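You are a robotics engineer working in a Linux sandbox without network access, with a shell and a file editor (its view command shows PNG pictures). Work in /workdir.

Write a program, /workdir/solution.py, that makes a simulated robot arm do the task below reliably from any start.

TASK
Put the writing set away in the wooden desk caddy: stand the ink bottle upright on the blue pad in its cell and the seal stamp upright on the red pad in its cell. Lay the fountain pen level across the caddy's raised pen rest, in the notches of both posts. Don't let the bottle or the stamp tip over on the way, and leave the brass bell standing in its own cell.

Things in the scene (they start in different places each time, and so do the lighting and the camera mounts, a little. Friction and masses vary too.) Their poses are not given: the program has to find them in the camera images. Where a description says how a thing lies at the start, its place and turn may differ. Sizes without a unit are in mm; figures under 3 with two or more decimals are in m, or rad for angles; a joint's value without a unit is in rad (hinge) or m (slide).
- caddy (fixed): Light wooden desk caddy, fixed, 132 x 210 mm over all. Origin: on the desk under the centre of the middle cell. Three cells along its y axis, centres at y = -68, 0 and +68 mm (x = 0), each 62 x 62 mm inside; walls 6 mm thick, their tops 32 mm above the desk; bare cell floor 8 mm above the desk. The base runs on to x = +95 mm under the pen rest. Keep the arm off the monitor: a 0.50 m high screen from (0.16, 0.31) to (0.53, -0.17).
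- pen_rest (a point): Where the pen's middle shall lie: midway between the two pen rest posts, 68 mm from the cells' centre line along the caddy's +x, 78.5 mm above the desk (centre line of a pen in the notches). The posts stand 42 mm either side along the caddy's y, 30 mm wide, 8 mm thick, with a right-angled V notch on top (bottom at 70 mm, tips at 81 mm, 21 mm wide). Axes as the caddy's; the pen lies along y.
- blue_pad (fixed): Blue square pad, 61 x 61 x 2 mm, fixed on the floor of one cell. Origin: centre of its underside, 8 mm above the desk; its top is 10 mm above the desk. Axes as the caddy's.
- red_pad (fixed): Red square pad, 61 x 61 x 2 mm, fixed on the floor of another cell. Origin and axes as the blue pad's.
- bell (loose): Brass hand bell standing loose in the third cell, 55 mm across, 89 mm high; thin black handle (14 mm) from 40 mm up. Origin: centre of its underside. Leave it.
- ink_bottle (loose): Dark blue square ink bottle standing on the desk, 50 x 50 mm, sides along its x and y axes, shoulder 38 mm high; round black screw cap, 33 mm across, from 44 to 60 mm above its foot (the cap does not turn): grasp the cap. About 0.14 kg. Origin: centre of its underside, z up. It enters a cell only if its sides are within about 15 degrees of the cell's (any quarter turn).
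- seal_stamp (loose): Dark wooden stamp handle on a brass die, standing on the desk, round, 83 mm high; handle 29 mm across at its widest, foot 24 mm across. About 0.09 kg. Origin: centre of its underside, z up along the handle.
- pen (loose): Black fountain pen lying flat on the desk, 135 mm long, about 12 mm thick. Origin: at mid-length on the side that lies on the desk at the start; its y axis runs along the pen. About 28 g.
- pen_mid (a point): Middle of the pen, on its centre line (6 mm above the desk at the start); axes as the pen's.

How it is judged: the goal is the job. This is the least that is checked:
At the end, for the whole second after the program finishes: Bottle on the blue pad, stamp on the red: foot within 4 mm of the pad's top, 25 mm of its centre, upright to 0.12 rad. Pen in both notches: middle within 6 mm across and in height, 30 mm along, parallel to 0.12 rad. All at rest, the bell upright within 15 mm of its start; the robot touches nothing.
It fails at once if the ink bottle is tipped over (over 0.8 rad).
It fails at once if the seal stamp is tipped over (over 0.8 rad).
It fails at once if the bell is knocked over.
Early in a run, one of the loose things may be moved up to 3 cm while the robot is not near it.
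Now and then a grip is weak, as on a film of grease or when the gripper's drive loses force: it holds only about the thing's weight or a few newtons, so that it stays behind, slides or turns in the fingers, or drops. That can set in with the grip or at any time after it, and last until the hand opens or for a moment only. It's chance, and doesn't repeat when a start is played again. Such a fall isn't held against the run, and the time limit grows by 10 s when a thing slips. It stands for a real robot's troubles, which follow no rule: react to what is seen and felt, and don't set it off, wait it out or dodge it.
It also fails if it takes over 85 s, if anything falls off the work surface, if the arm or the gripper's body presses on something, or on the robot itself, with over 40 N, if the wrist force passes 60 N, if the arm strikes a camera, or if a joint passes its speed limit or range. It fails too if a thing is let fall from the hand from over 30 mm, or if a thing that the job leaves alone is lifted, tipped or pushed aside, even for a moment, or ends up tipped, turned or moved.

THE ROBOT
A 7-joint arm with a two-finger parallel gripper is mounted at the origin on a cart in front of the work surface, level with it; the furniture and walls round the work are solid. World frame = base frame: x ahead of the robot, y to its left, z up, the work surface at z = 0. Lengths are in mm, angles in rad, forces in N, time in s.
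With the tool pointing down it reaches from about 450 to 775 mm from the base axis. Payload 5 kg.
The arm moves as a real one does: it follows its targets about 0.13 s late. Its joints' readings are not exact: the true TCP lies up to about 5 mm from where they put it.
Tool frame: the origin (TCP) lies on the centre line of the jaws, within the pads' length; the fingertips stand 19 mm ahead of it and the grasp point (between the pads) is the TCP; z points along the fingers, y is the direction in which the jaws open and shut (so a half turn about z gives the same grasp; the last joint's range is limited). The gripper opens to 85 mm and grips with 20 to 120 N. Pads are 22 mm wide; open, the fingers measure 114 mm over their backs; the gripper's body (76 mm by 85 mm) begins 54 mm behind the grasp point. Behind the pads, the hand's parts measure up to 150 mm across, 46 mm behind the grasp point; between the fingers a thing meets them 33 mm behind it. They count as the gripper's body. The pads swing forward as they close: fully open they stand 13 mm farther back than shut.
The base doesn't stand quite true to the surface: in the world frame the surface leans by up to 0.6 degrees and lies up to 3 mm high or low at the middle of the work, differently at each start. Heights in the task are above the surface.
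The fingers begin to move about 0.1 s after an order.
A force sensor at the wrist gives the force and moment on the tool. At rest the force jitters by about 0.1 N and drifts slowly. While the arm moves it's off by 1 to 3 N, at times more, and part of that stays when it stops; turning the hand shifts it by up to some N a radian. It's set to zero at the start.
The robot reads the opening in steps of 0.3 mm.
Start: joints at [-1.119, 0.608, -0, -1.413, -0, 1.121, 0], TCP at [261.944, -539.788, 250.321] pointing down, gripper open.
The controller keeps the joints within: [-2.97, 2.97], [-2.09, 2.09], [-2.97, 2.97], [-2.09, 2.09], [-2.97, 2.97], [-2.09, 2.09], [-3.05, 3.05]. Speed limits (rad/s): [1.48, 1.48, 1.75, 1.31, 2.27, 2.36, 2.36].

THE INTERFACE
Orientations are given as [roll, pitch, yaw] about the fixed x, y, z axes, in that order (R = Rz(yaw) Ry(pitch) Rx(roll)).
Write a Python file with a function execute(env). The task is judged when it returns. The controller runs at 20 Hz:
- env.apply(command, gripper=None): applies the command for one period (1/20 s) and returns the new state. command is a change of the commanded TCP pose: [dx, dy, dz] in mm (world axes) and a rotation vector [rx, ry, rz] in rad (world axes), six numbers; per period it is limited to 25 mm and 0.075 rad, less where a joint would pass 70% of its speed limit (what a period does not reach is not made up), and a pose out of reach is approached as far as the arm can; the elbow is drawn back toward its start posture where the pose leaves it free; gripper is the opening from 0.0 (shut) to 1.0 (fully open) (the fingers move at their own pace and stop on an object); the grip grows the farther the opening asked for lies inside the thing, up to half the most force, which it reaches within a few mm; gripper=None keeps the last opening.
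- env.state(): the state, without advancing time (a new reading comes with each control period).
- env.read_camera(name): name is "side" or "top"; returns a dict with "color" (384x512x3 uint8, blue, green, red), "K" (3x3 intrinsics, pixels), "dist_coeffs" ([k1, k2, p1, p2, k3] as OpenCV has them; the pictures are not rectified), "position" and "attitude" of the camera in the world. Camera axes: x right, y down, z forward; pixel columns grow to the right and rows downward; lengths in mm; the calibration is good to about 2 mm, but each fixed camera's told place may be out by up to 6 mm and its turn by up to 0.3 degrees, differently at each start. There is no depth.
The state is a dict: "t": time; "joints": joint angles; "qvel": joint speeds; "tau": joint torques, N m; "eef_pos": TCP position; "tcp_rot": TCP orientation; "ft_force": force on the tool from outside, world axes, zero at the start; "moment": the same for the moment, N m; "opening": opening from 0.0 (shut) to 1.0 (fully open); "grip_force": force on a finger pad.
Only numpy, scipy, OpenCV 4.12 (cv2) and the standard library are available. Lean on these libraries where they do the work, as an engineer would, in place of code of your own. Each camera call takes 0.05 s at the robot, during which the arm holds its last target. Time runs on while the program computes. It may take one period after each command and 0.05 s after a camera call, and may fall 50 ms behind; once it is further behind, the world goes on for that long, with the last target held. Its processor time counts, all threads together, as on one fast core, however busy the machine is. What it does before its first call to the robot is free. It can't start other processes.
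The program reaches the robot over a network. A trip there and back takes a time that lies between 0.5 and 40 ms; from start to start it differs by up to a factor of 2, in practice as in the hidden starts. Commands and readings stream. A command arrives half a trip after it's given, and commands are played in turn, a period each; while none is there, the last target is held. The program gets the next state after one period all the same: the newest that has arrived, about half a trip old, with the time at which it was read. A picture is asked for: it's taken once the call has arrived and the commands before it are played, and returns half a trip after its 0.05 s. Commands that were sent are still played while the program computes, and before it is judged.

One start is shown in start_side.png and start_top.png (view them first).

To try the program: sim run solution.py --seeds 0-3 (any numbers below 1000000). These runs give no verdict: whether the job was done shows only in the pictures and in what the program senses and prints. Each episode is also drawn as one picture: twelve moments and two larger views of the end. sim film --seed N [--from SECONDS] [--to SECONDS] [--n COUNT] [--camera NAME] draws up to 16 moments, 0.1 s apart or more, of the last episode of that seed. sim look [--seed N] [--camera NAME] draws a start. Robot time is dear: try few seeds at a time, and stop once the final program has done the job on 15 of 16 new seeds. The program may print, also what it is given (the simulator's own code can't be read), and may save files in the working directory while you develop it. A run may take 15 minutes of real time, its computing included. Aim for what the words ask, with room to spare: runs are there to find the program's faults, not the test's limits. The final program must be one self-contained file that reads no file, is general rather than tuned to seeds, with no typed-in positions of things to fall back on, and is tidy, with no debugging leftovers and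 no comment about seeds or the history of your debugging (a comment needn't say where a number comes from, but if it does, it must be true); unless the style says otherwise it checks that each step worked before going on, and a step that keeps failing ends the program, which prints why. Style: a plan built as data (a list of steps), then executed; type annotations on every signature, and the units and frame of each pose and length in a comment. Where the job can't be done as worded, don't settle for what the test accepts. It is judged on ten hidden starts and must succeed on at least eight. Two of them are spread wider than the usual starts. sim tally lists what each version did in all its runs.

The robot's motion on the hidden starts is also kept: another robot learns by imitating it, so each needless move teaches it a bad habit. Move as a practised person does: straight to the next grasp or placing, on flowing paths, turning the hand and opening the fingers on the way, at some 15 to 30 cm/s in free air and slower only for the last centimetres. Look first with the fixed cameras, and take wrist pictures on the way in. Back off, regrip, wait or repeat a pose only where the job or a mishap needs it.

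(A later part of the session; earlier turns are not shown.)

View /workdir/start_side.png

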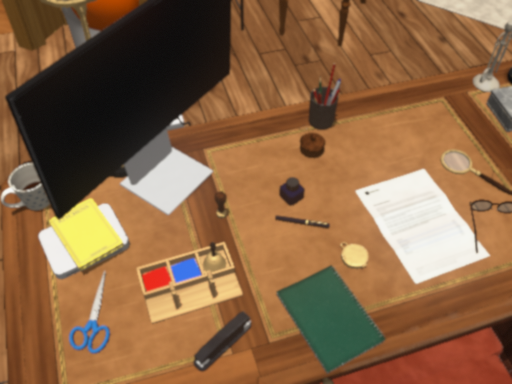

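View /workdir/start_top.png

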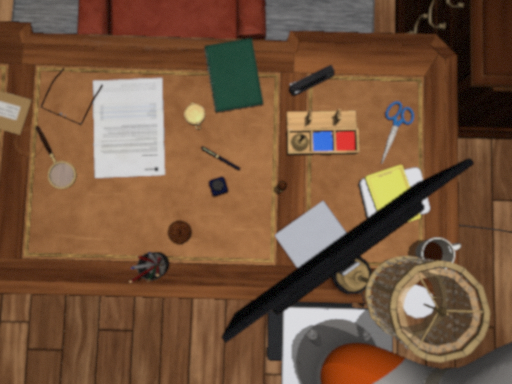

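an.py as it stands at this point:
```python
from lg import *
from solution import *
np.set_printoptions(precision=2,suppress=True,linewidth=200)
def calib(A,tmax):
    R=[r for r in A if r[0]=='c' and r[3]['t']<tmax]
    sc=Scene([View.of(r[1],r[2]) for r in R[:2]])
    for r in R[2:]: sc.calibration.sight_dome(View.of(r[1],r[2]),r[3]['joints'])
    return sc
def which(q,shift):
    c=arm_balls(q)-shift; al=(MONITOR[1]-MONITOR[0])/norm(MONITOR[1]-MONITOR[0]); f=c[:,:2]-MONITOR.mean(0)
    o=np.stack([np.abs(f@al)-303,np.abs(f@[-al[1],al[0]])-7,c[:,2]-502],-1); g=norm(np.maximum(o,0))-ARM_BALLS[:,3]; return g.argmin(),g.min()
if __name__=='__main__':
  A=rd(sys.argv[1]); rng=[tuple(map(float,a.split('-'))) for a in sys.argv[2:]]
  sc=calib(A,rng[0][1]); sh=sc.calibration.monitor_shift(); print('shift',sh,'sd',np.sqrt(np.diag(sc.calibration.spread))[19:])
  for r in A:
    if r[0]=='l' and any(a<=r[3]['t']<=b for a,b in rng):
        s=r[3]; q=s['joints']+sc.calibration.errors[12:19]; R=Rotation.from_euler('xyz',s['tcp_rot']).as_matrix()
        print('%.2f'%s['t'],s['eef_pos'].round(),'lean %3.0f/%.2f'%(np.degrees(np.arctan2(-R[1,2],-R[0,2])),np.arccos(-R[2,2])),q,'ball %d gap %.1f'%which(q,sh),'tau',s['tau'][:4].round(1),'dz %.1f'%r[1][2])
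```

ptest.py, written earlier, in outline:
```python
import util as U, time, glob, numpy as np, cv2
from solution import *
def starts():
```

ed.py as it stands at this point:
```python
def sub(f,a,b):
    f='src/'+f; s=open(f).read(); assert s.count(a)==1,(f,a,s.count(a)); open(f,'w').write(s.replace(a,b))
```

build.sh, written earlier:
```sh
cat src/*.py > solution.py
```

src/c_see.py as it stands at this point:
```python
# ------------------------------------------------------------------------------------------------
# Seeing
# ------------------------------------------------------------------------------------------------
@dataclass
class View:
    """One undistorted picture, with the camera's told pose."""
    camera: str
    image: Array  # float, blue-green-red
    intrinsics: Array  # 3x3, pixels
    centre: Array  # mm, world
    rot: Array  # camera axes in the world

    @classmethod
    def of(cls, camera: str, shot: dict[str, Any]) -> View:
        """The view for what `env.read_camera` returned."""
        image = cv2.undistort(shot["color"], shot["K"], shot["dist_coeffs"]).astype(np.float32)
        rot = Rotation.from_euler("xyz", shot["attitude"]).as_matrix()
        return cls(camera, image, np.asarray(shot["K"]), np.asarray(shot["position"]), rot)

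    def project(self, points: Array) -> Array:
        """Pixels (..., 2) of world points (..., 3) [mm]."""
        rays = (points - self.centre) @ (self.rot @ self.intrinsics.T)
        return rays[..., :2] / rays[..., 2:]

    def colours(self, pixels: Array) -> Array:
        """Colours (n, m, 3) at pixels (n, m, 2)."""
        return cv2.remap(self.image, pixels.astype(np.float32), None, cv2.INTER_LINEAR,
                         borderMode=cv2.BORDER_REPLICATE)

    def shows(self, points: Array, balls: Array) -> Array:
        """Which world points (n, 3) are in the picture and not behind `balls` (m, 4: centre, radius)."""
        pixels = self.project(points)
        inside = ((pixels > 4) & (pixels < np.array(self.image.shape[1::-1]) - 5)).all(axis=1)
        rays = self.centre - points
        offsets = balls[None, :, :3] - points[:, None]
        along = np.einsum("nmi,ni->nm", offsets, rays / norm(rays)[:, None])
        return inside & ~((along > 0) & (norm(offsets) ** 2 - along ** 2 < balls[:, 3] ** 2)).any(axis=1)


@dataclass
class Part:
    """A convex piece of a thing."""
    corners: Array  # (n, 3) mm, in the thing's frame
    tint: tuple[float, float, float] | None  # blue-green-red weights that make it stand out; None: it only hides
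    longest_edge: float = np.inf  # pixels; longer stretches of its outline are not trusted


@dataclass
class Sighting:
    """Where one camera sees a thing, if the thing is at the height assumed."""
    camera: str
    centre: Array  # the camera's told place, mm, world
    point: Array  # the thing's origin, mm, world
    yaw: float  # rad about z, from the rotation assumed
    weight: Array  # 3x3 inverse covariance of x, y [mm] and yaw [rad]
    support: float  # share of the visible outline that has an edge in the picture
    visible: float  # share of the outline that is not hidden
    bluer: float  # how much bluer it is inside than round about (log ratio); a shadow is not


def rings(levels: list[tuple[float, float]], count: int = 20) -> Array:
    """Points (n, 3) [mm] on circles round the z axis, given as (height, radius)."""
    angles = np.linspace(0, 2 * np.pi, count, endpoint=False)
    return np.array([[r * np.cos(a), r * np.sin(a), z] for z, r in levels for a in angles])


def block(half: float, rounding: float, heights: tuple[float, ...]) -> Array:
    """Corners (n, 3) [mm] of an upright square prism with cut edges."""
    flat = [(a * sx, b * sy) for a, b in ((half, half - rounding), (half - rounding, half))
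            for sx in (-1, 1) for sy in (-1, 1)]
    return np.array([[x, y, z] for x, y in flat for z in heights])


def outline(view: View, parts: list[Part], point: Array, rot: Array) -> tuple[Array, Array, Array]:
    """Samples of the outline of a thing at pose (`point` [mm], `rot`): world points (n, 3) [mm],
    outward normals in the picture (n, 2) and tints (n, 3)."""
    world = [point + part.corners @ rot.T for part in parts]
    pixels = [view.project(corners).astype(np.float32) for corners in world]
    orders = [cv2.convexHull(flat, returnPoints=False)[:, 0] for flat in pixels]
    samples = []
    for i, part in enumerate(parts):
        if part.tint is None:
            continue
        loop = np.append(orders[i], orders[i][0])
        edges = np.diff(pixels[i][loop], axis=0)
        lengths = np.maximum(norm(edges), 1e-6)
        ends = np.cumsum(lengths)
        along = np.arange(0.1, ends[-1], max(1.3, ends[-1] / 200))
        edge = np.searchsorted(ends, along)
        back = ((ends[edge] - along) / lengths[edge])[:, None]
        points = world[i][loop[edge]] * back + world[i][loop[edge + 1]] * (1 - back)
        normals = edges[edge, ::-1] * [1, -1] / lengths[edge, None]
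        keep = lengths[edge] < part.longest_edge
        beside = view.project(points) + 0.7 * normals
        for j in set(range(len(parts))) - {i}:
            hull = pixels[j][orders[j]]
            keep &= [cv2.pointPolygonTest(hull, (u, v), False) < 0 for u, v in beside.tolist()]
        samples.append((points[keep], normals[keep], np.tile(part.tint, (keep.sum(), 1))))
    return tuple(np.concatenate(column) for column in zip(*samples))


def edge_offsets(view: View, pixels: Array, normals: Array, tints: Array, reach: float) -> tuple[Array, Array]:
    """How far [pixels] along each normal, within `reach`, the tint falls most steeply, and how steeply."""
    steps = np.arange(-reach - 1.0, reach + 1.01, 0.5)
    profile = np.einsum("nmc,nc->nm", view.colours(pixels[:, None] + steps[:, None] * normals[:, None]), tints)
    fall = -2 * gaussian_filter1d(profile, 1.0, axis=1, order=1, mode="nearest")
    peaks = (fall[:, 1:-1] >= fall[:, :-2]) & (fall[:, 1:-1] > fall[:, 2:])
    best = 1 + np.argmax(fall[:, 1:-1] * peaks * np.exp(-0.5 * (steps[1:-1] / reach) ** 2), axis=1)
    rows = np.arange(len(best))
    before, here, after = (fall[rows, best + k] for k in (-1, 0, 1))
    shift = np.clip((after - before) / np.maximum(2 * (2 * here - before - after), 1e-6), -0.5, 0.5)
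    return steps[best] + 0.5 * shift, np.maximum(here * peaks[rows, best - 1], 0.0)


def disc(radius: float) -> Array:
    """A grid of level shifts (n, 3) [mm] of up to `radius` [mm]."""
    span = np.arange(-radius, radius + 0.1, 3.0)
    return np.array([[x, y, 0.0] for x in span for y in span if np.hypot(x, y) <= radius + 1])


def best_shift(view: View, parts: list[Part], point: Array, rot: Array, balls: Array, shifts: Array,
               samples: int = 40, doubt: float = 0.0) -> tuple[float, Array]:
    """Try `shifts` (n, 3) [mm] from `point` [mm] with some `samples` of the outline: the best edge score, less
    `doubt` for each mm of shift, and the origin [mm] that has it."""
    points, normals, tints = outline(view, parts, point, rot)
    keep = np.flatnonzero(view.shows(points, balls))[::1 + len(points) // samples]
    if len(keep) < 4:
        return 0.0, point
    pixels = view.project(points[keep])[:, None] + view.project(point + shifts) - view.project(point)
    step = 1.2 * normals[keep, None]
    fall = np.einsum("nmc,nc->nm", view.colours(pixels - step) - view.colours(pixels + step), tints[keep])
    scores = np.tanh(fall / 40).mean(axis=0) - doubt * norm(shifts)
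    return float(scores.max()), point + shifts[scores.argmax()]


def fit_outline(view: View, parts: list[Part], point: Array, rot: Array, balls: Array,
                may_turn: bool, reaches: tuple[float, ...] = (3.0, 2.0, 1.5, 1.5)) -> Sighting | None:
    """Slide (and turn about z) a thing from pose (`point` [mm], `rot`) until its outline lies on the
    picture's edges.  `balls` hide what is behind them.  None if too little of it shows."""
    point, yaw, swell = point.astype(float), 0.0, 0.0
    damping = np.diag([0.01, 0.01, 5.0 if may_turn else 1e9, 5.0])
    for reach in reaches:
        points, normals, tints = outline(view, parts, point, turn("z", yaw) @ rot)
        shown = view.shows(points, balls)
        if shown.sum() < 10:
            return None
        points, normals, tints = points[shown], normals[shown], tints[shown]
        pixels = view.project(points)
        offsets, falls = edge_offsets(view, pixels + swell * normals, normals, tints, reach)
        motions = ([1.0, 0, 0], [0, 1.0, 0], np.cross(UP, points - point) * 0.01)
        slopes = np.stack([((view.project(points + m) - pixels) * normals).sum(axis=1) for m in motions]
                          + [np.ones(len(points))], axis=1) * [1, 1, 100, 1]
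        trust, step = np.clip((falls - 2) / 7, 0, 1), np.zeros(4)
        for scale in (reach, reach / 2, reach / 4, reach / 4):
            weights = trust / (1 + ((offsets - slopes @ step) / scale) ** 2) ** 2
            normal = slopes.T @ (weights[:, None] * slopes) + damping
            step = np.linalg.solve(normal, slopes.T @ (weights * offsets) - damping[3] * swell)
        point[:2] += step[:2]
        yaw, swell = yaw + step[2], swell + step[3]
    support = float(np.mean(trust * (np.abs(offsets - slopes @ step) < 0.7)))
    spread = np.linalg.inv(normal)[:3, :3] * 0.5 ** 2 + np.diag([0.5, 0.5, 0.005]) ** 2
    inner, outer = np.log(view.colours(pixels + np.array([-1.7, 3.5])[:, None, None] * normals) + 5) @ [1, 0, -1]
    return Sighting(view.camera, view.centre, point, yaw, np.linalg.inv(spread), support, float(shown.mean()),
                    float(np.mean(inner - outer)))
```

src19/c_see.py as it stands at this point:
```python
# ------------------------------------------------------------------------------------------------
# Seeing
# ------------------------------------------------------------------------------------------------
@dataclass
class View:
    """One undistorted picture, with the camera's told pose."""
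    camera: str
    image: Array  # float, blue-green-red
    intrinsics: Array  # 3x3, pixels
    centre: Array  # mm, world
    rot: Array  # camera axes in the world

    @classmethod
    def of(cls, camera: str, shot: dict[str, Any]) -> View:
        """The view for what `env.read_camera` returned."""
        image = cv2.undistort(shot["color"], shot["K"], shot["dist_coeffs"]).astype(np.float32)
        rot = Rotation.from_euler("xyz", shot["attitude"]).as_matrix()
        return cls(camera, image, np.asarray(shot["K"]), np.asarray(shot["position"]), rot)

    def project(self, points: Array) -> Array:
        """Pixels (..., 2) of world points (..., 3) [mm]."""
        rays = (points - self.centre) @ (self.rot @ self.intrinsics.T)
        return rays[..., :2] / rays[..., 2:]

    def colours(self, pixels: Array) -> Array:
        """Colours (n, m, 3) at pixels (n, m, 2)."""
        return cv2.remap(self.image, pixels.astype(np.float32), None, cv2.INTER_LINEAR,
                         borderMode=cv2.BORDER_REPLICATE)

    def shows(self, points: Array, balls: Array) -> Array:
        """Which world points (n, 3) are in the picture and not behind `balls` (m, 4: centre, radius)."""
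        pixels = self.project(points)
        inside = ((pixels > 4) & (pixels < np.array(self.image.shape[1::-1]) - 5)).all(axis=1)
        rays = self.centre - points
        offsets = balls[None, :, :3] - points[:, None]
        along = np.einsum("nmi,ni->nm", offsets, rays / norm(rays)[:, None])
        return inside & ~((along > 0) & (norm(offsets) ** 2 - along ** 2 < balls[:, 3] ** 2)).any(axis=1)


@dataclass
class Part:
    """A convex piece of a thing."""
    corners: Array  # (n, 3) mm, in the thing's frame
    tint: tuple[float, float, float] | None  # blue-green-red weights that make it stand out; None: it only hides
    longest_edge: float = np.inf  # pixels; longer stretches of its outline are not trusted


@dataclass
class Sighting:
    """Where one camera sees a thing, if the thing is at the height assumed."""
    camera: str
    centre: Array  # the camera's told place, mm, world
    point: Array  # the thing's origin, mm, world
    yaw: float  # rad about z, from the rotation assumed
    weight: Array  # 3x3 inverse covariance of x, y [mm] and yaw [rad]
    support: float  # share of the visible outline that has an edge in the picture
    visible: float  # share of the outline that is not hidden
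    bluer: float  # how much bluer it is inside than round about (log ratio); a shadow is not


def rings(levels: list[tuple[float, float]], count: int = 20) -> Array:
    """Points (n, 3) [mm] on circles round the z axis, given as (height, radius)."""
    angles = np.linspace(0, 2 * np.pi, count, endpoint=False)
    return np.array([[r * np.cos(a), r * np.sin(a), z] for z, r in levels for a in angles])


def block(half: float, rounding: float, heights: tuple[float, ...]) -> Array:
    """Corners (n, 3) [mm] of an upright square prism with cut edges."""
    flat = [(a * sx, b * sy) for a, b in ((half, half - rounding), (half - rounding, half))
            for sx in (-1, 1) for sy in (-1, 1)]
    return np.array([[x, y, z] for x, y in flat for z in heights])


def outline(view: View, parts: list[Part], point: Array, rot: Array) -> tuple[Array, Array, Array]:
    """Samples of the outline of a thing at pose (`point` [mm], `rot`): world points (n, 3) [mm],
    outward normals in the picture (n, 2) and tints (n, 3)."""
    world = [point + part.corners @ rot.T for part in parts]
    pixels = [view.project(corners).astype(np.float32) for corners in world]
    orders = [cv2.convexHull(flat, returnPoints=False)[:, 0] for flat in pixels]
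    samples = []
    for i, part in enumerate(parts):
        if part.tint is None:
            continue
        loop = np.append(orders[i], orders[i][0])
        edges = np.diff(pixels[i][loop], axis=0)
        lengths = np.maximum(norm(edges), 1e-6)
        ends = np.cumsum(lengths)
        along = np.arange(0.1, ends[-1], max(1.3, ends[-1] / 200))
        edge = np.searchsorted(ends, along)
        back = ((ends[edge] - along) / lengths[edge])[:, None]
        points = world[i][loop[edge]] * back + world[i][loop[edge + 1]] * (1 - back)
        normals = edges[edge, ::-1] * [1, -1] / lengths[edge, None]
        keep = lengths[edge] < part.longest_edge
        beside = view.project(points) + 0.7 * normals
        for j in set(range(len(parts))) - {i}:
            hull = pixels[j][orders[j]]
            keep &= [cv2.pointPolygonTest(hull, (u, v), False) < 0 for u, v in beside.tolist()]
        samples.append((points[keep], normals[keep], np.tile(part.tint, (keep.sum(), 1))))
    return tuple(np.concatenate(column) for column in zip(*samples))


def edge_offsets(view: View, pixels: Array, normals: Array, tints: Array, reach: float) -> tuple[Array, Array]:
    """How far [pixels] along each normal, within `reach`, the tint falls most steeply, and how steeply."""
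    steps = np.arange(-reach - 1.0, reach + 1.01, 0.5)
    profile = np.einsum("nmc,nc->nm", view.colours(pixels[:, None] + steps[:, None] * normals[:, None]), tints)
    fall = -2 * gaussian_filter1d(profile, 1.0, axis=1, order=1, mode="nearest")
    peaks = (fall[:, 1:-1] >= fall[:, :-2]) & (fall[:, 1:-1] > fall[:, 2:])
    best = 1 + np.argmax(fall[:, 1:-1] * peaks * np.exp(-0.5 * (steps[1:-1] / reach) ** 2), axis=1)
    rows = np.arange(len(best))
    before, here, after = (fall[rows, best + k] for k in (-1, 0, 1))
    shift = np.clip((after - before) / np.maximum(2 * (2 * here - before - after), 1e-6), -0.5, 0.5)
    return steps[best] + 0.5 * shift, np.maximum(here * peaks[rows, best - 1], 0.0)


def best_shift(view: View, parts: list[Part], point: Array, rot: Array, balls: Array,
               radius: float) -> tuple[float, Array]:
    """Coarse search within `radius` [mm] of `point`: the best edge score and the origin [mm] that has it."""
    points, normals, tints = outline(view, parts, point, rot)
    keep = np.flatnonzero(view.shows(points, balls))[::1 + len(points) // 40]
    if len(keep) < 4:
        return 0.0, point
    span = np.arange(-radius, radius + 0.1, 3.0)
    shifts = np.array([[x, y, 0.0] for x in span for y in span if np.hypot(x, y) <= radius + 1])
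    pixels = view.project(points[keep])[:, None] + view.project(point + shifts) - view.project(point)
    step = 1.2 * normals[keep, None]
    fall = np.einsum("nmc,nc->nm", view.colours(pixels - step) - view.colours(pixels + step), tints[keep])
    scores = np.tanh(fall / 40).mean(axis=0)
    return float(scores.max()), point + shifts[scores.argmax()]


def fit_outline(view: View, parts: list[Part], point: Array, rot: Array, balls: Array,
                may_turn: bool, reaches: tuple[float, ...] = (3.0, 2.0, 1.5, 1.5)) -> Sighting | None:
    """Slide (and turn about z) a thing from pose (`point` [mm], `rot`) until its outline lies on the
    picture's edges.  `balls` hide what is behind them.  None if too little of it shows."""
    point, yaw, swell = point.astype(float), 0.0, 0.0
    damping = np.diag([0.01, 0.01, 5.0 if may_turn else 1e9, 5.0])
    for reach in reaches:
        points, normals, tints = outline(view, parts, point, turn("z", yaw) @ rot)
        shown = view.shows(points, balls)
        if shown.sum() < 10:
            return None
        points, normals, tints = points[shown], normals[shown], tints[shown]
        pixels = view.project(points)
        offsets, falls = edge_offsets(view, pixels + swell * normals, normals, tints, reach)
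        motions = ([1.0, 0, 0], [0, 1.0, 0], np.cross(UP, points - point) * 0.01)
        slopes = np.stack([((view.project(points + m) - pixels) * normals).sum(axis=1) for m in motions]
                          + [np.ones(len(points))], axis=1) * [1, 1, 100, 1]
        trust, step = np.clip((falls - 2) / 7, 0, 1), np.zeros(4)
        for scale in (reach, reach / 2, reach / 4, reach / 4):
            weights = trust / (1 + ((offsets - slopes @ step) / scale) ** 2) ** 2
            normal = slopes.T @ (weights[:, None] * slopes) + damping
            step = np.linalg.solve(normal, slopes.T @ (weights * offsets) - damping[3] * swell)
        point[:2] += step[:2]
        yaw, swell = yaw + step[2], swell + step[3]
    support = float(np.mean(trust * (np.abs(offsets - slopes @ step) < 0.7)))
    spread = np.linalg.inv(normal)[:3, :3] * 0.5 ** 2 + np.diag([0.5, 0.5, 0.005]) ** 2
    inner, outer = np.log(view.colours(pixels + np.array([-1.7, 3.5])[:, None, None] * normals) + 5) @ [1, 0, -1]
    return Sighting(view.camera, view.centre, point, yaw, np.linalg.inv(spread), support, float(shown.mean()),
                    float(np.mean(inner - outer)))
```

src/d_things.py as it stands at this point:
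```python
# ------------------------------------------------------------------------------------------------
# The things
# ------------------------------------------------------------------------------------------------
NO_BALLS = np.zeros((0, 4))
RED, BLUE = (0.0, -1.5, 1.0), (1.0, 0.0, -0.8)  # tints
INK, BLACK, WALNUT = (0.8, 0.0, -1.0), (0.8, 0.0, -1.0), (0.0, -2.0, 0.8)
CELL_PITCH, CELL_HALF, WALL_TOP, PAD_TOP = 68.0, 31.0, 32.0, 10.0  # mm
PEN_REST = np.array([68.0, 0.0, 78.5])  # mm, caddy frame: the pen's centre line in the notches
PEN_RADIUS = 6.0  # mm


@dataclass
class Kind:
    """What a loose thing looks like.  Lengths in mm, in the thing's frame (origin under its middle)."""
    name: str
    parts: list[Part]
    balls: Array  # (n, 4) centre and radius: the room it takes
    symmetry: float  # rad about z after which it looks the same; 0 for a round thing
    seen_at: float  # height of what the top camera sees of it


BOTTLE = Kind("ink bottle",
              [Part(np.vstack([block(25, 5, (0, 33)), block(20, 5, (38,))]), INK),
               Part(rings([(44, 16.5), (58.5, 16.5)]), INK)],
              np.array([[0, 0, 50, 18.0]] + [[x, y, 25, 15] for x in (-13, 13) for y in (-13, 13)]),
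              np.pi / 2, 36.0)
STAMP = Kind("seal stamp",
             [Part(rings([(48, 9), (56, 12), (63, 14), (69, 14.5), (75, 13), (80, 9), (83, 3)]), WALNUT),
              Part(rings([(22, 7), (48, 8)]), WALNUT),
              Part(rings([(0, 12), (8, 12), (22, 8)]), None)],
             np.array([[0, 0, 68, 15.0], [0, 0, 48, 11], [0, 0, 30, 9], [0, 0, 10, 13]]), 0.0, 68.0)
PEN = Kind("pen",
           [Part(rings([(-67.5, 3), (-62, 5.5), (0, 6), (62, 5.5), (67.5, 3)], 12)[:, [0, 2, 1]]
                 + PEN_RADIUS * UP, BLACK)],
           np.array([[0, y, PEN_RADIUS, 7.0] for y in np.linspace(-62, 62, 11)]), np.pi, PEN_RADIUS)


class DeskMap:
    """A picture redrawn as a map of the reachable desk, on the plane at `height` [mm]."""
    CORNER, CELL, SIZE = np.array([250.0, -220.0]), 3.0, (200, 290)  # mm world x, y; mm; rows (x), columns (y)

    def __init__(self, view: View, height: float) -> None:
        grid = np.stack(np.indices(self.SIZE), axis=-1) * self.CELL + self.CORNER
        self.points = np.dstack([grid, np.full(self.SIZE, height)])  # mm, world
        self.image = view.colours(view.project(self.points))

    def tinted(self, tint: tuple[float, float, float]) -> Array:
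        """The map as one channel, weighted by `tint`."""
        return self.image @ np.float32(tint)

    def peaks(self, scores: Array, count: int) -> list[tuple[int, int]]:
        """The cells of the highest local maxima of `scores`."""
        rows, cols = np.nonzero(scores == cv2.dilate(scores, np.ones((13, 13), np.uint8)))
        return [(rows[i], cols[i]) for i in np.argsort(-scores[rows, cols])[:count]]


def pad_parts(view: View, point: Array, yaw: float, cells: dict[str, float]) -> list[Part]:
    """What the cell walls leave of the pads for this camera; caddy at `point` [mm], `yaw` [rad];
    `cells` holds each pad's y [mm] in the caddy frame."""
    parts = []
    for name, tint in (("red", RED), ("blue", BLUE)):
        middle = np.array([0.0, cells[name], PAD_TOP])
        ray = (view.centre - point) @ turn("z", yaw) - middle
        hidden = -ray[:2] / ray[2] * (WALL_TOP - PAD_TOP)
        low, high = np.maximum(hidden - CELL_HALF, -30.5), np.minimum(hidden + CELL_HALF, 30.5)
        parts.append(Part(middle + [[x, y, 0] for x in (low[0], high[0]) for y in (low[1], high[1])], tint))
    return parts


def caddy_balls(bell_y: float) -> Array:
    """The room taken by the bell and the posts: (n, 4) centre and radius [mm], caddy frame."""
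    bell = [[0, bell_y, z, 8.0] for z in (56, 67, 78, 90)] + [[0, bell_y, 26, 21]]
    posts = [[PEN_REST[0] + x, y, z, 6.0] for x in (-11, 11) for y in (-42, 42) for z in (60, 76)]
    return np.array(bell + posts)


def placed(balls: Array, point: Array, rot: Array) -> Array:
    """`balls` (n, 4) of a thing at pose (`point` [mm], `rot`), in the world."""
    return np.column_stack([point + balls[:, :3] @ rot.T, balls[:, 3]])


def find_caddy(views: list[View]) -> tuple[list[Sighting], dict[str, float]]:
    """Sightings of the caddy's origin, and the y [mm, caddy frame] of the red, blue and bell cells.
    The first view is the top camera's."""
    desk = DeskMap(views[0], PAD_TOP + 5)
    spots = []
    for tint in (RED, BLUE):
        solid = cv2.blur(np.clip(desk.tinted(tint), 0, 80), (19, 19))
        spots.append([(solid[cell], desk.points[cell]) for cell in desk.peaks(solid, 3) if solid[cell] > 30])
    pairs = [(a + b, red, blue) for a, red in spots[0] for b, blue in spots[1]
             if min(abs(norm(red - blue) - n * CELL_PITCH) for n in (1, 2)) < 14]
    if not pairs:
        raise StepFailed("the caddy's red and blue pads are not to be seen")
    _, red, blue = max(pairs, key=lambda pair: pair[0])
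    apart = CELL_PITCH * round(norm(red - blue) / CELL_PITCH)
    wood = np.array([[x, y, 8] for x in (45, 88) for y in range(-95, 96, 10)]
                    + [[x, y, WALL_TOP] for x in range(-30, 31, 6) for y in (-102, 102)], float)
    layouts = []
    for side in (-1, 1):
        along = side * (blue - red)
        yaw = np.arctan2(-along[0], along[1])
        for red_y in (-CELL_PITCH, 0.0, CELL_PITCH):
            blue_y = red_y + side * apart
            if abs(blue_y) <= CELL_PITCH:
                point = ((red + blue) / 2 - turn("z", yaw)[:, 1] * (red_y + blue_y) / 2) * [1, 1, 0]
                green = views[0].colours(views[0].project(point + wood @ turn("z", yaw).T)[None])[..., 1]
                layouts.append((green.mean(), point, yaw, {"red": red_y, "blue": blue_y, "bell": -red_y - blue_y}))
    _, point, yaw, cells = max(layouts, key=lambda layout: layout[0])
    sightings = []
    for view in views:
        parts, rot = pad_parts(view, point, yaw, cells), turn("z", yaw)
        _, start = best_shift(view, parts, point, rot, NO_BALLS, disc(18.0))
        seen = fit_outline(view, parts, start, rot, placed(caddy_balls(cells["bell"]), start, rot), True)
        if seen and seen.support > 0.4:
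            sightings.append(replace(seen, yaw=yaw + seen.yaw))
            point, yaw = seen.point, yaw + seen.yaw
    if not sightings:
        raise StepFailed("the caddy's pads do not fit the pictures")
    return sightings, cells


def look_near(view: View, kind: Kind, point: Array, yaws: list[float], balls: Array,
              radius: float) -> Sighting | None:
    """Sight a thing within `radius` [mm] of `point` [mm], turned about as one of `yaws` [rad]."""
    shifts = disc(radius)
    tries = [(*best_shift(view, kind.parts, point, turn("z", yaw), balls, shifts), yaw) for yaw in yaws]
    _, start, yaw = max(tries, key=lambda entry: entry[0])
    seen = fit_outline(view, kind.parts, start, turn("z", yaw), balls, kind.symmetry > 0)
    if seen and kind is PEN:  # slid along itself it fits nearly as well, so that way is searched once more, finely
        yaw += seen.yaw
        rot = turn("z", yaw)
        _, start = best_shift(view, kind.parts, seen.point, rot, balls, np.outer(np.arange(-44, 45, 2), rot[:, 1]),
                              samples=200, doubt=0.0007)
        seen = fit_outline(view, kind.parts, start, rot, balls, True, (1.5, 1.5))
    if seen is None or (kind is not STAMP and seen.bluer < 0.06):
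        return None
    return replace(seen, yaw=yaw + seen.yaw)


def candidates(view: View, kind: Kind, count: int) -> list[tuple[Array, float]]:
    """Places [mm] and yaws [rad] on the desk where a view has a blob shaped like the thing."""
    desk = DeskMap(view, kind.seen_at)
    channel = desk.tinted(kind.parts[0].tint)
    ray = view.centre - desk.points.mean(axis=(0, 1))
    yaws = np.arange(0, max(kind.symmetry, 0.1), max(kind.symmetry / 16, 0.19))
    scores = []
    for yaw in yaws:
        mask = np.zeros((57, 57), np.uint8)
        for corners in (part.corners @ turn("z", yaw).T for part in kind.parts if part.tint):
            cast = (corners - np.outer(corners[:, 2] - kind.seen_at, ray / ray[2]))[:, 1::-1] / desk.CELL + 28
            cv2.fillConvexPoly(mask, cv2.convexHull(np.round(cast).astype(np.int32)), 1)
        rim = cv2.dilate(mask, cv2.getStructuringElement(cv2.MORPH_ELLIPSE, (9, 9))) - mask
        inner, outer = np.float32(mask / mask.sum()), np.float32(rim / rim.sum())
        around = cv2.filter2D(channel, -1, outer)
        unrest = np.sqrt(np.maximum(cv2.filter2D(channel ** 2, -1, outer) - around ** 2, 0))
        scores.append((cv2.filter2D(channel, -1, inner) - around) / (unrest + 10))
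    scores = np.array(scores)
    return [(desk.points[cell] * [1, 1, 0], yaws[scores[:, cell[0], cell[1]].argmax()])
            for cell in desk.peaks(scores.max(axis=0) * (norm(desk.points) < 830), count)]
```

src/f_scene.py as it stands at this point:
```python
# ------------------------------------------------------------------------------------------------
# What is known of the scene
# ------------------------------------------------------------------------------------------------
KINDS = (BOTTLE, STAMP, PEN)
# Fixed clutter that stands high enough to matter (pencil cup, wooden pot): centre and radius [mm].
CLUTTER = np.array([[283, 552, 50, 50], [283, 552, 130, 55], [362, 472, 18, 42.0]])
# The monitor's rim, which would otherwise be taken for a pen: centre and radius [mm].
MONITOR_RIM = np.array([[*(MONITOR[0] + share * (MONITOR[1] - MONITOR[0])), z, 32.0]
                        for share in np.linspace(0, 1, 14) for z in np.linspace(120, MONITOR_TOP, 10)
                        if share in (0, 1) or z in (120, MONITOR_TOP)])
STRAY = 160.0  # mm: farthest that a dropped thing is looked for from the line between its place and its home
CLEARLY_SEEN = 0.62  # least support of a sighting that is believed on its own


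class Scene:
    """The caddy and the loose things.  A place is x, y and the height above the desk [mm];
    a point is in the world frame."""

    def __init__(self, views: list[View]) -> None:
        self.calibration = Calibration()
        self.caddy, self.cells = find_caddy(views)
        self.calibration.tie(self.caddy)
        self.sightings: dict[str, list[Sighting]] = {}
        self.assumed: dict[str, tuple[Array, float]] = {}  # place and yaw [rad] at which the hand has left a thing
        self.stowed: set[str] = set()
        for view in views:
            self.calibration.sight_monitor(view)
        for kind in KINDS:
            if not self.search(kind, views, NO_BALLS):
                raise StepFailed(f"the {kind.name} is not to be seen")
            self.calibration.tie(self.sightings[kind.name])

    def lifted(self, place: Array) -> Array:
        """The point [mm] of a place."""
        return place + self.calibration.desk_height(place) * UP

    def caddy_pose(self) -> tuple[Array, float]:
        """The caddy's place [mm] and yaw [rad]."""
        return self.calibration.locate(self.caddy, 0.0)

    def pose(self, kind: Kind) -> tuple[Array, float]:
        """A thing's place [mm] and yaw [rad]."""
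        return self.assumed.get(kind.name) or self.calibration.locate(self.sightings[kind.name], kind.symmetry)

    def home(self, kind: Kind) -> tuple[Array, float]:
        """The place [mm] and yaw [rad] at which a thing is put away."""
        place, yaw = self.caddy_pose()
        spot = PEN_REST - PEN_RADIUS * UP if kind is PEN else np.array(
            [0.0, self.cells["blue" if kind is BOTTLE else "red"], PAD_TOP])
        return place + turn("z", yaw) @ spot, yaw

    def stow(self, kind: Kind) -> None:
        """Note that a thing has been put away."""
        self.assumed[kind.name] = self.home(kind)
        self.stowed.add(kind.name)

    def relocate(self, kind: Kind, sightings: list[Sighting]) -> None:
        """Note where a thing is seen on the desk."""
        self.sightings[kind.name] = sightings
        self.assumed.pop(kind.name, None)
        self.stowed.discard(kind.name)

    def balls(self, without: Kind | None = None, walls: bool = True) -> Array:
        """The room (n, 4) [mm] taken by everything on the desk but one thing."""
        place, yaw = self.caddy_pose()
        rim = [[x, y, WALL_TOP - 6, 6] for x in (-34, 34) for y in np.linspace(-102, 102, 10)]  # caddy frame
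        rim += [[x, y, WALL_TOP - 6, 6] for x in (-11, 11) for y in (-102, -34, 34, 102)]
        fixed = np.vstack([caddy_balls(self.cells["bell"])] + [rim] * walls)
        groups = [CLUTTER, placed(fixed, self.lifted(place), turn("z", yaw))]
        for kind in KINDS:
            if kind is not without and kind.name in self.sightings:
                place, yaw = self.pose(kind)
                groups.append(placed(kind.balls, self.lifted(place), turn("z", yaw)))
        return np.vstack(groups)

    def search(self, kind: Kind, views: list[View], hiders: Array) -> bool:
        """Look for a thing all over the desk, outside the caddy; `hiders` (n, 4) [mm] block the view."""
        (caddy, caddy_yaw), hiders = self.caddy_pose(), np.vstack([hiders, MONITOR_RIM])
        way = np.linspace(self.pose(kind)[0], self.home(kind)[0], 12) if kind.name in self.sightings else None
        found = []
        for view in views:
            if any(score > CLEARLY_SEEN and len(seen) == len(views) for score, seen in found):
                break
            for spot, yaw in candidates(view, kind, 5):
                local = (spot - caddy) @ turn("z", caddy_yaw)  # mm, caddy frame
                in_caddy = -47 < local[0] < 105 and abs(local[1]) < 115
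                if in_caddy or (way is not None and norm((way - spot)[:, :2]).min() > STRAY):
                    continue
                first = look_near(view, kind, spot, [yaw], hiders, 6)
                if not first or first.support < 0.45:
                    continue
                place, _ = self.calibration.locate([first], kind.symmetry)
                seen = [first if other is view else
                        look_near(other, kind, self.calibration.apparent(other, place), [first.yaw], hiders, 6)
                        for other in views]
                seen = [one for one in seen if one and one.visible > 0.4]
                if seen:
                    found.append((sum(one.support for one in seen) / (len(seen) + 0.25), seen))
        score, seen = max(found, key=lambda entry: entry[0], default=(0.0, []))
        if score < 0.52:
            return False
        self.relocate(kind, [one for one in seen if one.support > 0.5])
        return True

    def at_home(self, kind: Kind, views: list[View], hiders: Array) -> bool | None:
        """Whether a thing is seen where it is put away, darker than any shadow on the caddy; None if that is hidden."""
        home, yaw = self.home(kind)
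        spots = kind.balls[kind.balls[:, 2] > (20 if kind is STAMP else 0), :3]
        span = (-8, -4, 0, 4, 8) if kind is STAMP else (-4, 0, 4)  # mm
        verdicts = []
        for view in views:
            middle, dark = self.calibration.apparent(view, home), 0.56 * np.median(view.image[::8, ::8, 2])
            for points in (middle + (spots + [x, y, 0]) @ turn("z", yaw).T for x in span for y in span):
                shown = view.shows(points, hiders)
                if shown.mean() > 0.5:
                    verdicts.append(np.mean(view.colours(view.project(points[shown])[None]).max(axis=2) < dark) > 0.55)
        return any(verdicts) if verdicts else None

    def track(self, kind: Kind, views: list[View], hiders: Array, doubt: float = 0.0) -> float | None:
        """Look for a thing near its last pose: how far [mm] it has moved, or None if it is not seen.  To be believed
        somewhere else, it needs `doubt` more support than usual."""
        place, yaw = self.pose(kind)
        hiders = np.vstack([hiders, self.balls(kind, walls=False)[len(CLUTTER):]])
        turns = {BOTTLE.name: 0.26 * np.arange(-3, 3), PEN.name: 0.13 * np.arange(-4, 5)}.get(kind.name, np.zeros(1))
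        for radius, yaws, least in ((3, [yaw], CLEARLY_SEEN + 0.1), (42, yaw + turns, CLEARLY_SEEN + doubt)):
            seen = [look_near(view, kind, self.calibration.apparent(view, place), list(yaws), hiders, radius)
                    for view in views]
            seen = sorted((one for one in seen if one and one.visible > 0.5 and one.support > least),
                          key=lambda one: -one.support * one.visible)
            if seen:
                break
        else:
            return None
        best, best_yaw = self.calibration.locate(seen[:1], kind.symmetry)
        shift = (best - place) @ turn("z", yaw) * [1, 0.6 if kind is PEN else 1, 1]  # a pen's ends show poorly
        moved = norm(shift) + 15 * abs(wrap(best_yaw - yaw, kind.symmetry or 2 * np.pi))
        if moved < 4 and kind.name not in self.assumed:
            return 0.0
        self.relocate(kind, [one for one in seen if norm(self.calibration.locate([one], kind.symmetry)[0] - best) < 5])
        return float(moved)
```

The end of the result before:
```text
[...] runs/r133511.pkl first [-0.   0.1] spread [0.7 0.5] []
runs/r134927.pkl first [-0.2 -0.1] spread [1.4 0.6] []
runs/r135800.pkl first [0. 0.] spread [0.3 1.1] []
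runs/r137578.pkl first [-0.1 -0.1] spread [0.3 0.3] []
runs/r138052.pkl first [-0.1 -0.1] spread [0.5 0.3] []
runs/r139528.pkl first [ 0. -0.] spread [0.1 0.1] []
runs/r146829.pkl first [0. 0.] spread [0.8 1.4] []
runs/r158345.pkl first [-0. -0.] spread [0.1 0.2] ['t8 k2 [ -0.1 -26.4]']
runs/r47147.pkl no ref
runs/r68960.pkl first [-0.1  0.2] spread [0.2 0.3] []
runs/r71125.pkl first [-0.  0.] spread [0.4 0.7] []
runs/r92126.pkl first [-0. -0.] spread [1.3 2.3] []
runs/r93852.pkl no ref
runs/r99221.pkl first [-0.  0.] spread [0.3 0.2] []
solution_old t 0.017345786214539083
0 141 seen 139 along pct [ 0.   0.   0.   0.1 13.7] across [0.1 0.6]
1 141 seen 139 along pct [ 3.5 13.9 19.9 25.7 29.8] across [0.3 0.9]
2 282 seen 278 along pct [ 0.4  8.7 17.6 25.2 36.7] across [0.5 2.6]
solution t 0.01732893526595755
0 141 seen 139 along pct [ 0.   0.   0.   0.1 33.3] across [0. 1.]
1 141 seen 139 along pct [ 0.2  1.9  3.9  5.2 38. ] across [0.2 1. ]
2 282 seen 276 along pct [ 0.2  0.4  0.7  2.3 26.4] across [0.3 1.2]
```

```bash
cd /workdir && cat > x26.py <<'E'
from an import *
from ptest import crop
import copy
def hid(sc,st):
    class E:
        def state(s): return st
    r=Robot(E()); r.calibration=sc.calibration; return r.hiders()
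ims=[]
for n,T in (('r108794',(13,21)),('r119275',(20,)),('r158345',(8,))):
    A=rd(n); C=[r for r in A if r[0]=='c']; sc=calib(A,9); sc.search(PEN,[View.of(r[1],r[2]) for r in C[2:4]],hid(sc,C[2][3])); p,y=sc.pose(PEN); rot=turn('z',y)
    for r in C:
        if round(r[3]['t']) in T:
            v=View.of(r[1],r[2]); H=np.vstack([hid(sc,r[3]),sc.balls(PEN,False)[3:]]); q=sc.calibration.apparent(v,p)
            print(n,r[1],round(r[3]['t'],1),np.array([best_shift(v,PEN.parts,q,rot,H,np.outer([s],rot[:,1]),200)[0] for s in range(-40,41,5)]))
            s=look_near(v,PEN,q,[y],H,3)
            if s: print('    ',(s.point-q)@rot,'%.2f %.2f'%(s.support,s.visible),'sd along %.1f'%np.sqrt(rot[:2,1]@np.linalg.inv(s.weight)[:2,:2]@rot[:2,1]))
            s=s or Sighting('',0,q,y,0,0,0,0); im=crop(v,PEN.parts,s,36,4); o=np.round(v.project(s.point+[0,0,25])-36)
            P=outline(v,PEN.parts,s.point,turn('z',s.yaw))[0]
            for x,yy in ((v.project(P[~v.shows(P,H)])-o+.5)*4).astype(int): im[yy:yy+2,x:x+2]=(0,0,255)
            ims.append(im)
while len(ims)%6: ims.append(0*ims[0])
cv2.imwrite('pics/b.png',np.vstack([np.hstack(ims[i:i+6]) for i in range(0,len(ims),6)]))
E
OMP_NUM_THREADS=1 python3 x26.py
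```

View /workdir/pics/b.png

```text
r108794 top 13.0 [0.14 0.16 0.2  0.24 0.27 0.31 0.35 0.39 0.43 0.44 0.45 0.46 0.47 0.48 0.47 0.46 0.46]
     [-0.39 23.1   0.  ] 0.59 0.60 sd along 3.3
r108794 side 13.1 [0.26 0.29 0.33 0.37 0.41 0.45 0.49 0.54 0.59 0.6  0.6  0.62 0.6  0.58 0.56 0.54 0.52]
     [ 0.45 14.95  0.  ] 0.72 0.70 sd along 2.1
r108794 top 21.4 [0. 0. 0. 0. 0. 0. 0. 0. 0. 0. 0. 0. 0. 0. 0. 0. 0.]
r119275 top 19.6 [0. 0. 0. 0. 0. 0. 0. 0. 0. 0. 0. 0. 0. 0. 0. 0. 0.]
r119275 side 19.7 [0.58 0.61 0.65 0.68 0.71 0.75 0.78 0.82 0.87 0.87 0.85 0.81 0.77 0.75 0.73 0.7  0.67]
     [-0.81  3.95  0.  ] 0.75 0.98 sd along 1.2
r158345 top 8.2 [0.58 0.62 0.65 0.68 0.71 0.74 0.78 0.83 0.89 0.87 0.8  0.77 0.74 0.72 0.69 0.66 0.63]
     [-0.12  0.14  0.  ] 1.00 1.00 sd along 1.0
r158345 side 8.3 [0.63 0.67 0.7  0.73 0.76 0.8  0.83 0.9  0.94 0.92 0.84 0.8  0.79 0.75 0.72 0.69 0.66]
     [0.23 0.03 0.  ] 0.87 1.00 sd along 0.9
```

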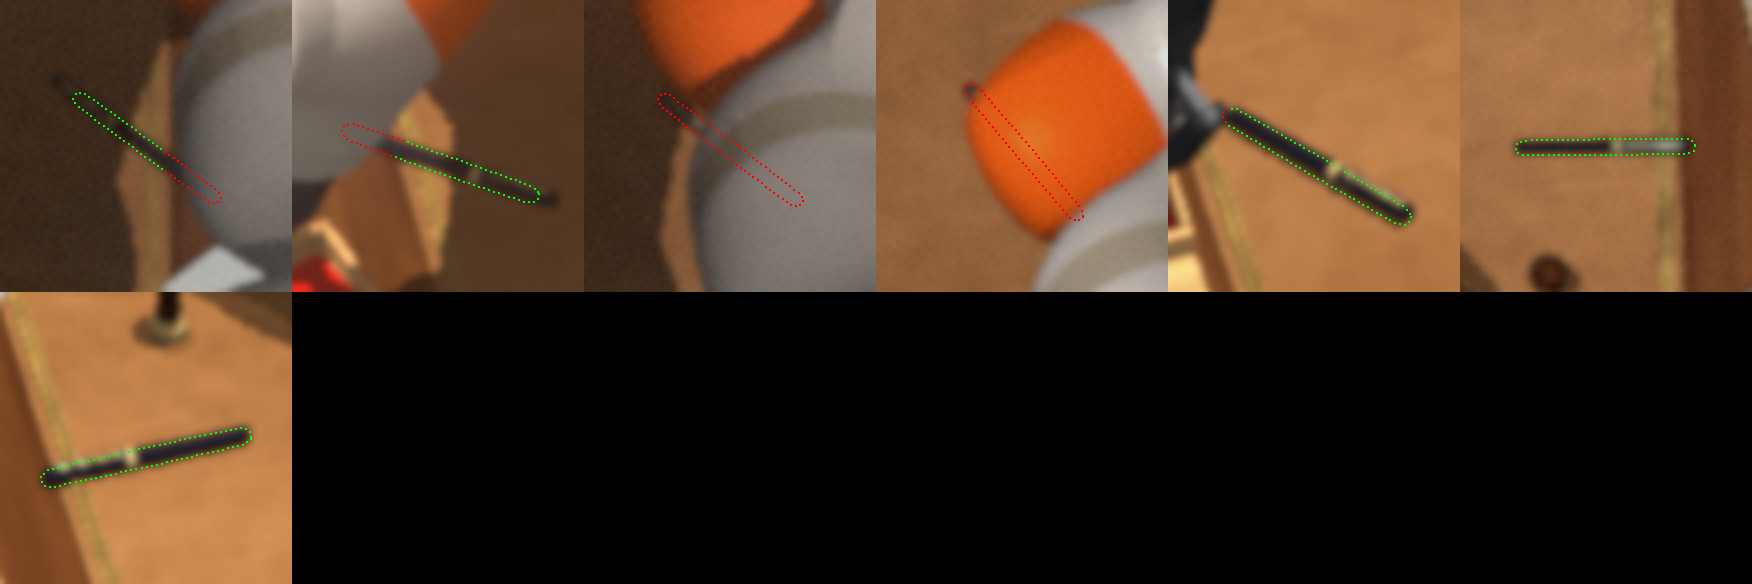

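```bash
cd /workdir && python3 - <<'E'
from ed import sub
sub('c_see.py','''               samples: int = 40, doubt: float = 0.0) -> tuple[float, Array]:
    """Try `shifts` (n, 3) [mm] from `point` [mm] with some `samples` of the outline: the best edge score, less
    `doubt` for each mm of shift, and the origin [mm] that has it."""''','''               samples: int = 40, contrast: float = 40.0, doubt: float = 0.0) -> tuple[float, Array]:
    """Try `shifts` (n, 3) [mm] from `point` [mm] with some `samples` of the outline, each of which counts up to a
    `contrast`: the best edge score, less `doubt` for each mm of shift, and the origin [mm] that has it."""''')
sub('c_see.py','np.tanh(fall / 40)','np.tanh(fall / contrast)')
sub('d_things.py','np.arange(-44, 45, 2)','np.arange(-70, 71, 2)')
sub('d_things.py','samples=200, doubt=0.0007','samples=200, contrast=10.0, doubt=0.0015')
sub('f_scene.py','''        shift = (best - place) @ turn("z", yaw) * [1, 0.6 if kind is PEN else 1, 1]  # a pen's ends show poorly
''','''        lengthwise = 1.0 if kind is not PEN else 0.7 if seen[0].visible > 0.85 else 0.1  # a pen's ends show poorly
        shift = (best - place) @ turn("z", yaw) * [1, lengthwise, 1]
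''')
E
sh build.sh; OMP_NUM_THREADS=1 python3 x25.py | grep -v '\[\]$'
```

```text
runs/r108794.pkl first [0. 0.] spread [0.1 0.2] ['t13 k1 [ 0.  13.2]', 't13 k3 [ 0.6 38. ]', 't21 k2 [ 1.2 24.8]']
runs/r119275.pkl first [-0.  0.] spread [0.3 0.1] ['t20 k1 [ 0.  21.8]', 't20 k2 [-0.9 17.4]']
runs/r138052.pkl first [-0.1 -0.1] spread [0.4 0.2] ['t19 k1 [ 0.  10.8]', 't19 k3 [  2.1 -27. ]']
runs/r158345.pkl first [0.  0.1] spread [0.1 0.3] ['t8 k2 [ -0.2 -31.4]', 't13 k2 [ -0.3 -15.4]']
runs/r47147.pkl no ref
runs/r93852.pkl no ref
solution_old t 0.014777848680851023
0 141 seen 139 along pct [ 0.   0.   0.   0.1 13.7] across [0.1 0.6]
1 141 seen 139 along pct [ 3.4 13.9 20.  25.8 29.8] across [0.3 0.9]
2 282 seen 278 along pct [ 0.3  5.6 17.5 24.9 36.7] across [0.5 2.5]
solution t 0.014802139095744689
0 141 seen 139 along pct [0.  0.  0.  0.1 0.1] across [0.  0.1]
1 141 seen 139 along pct [ 0.3  2.1  4.   6.9 21.8] across [0.2 0.6]
2 282 seen 277 along pct [ 0.2  0.5  0.7  2.7 38. ] across [0.3 2.1]
```

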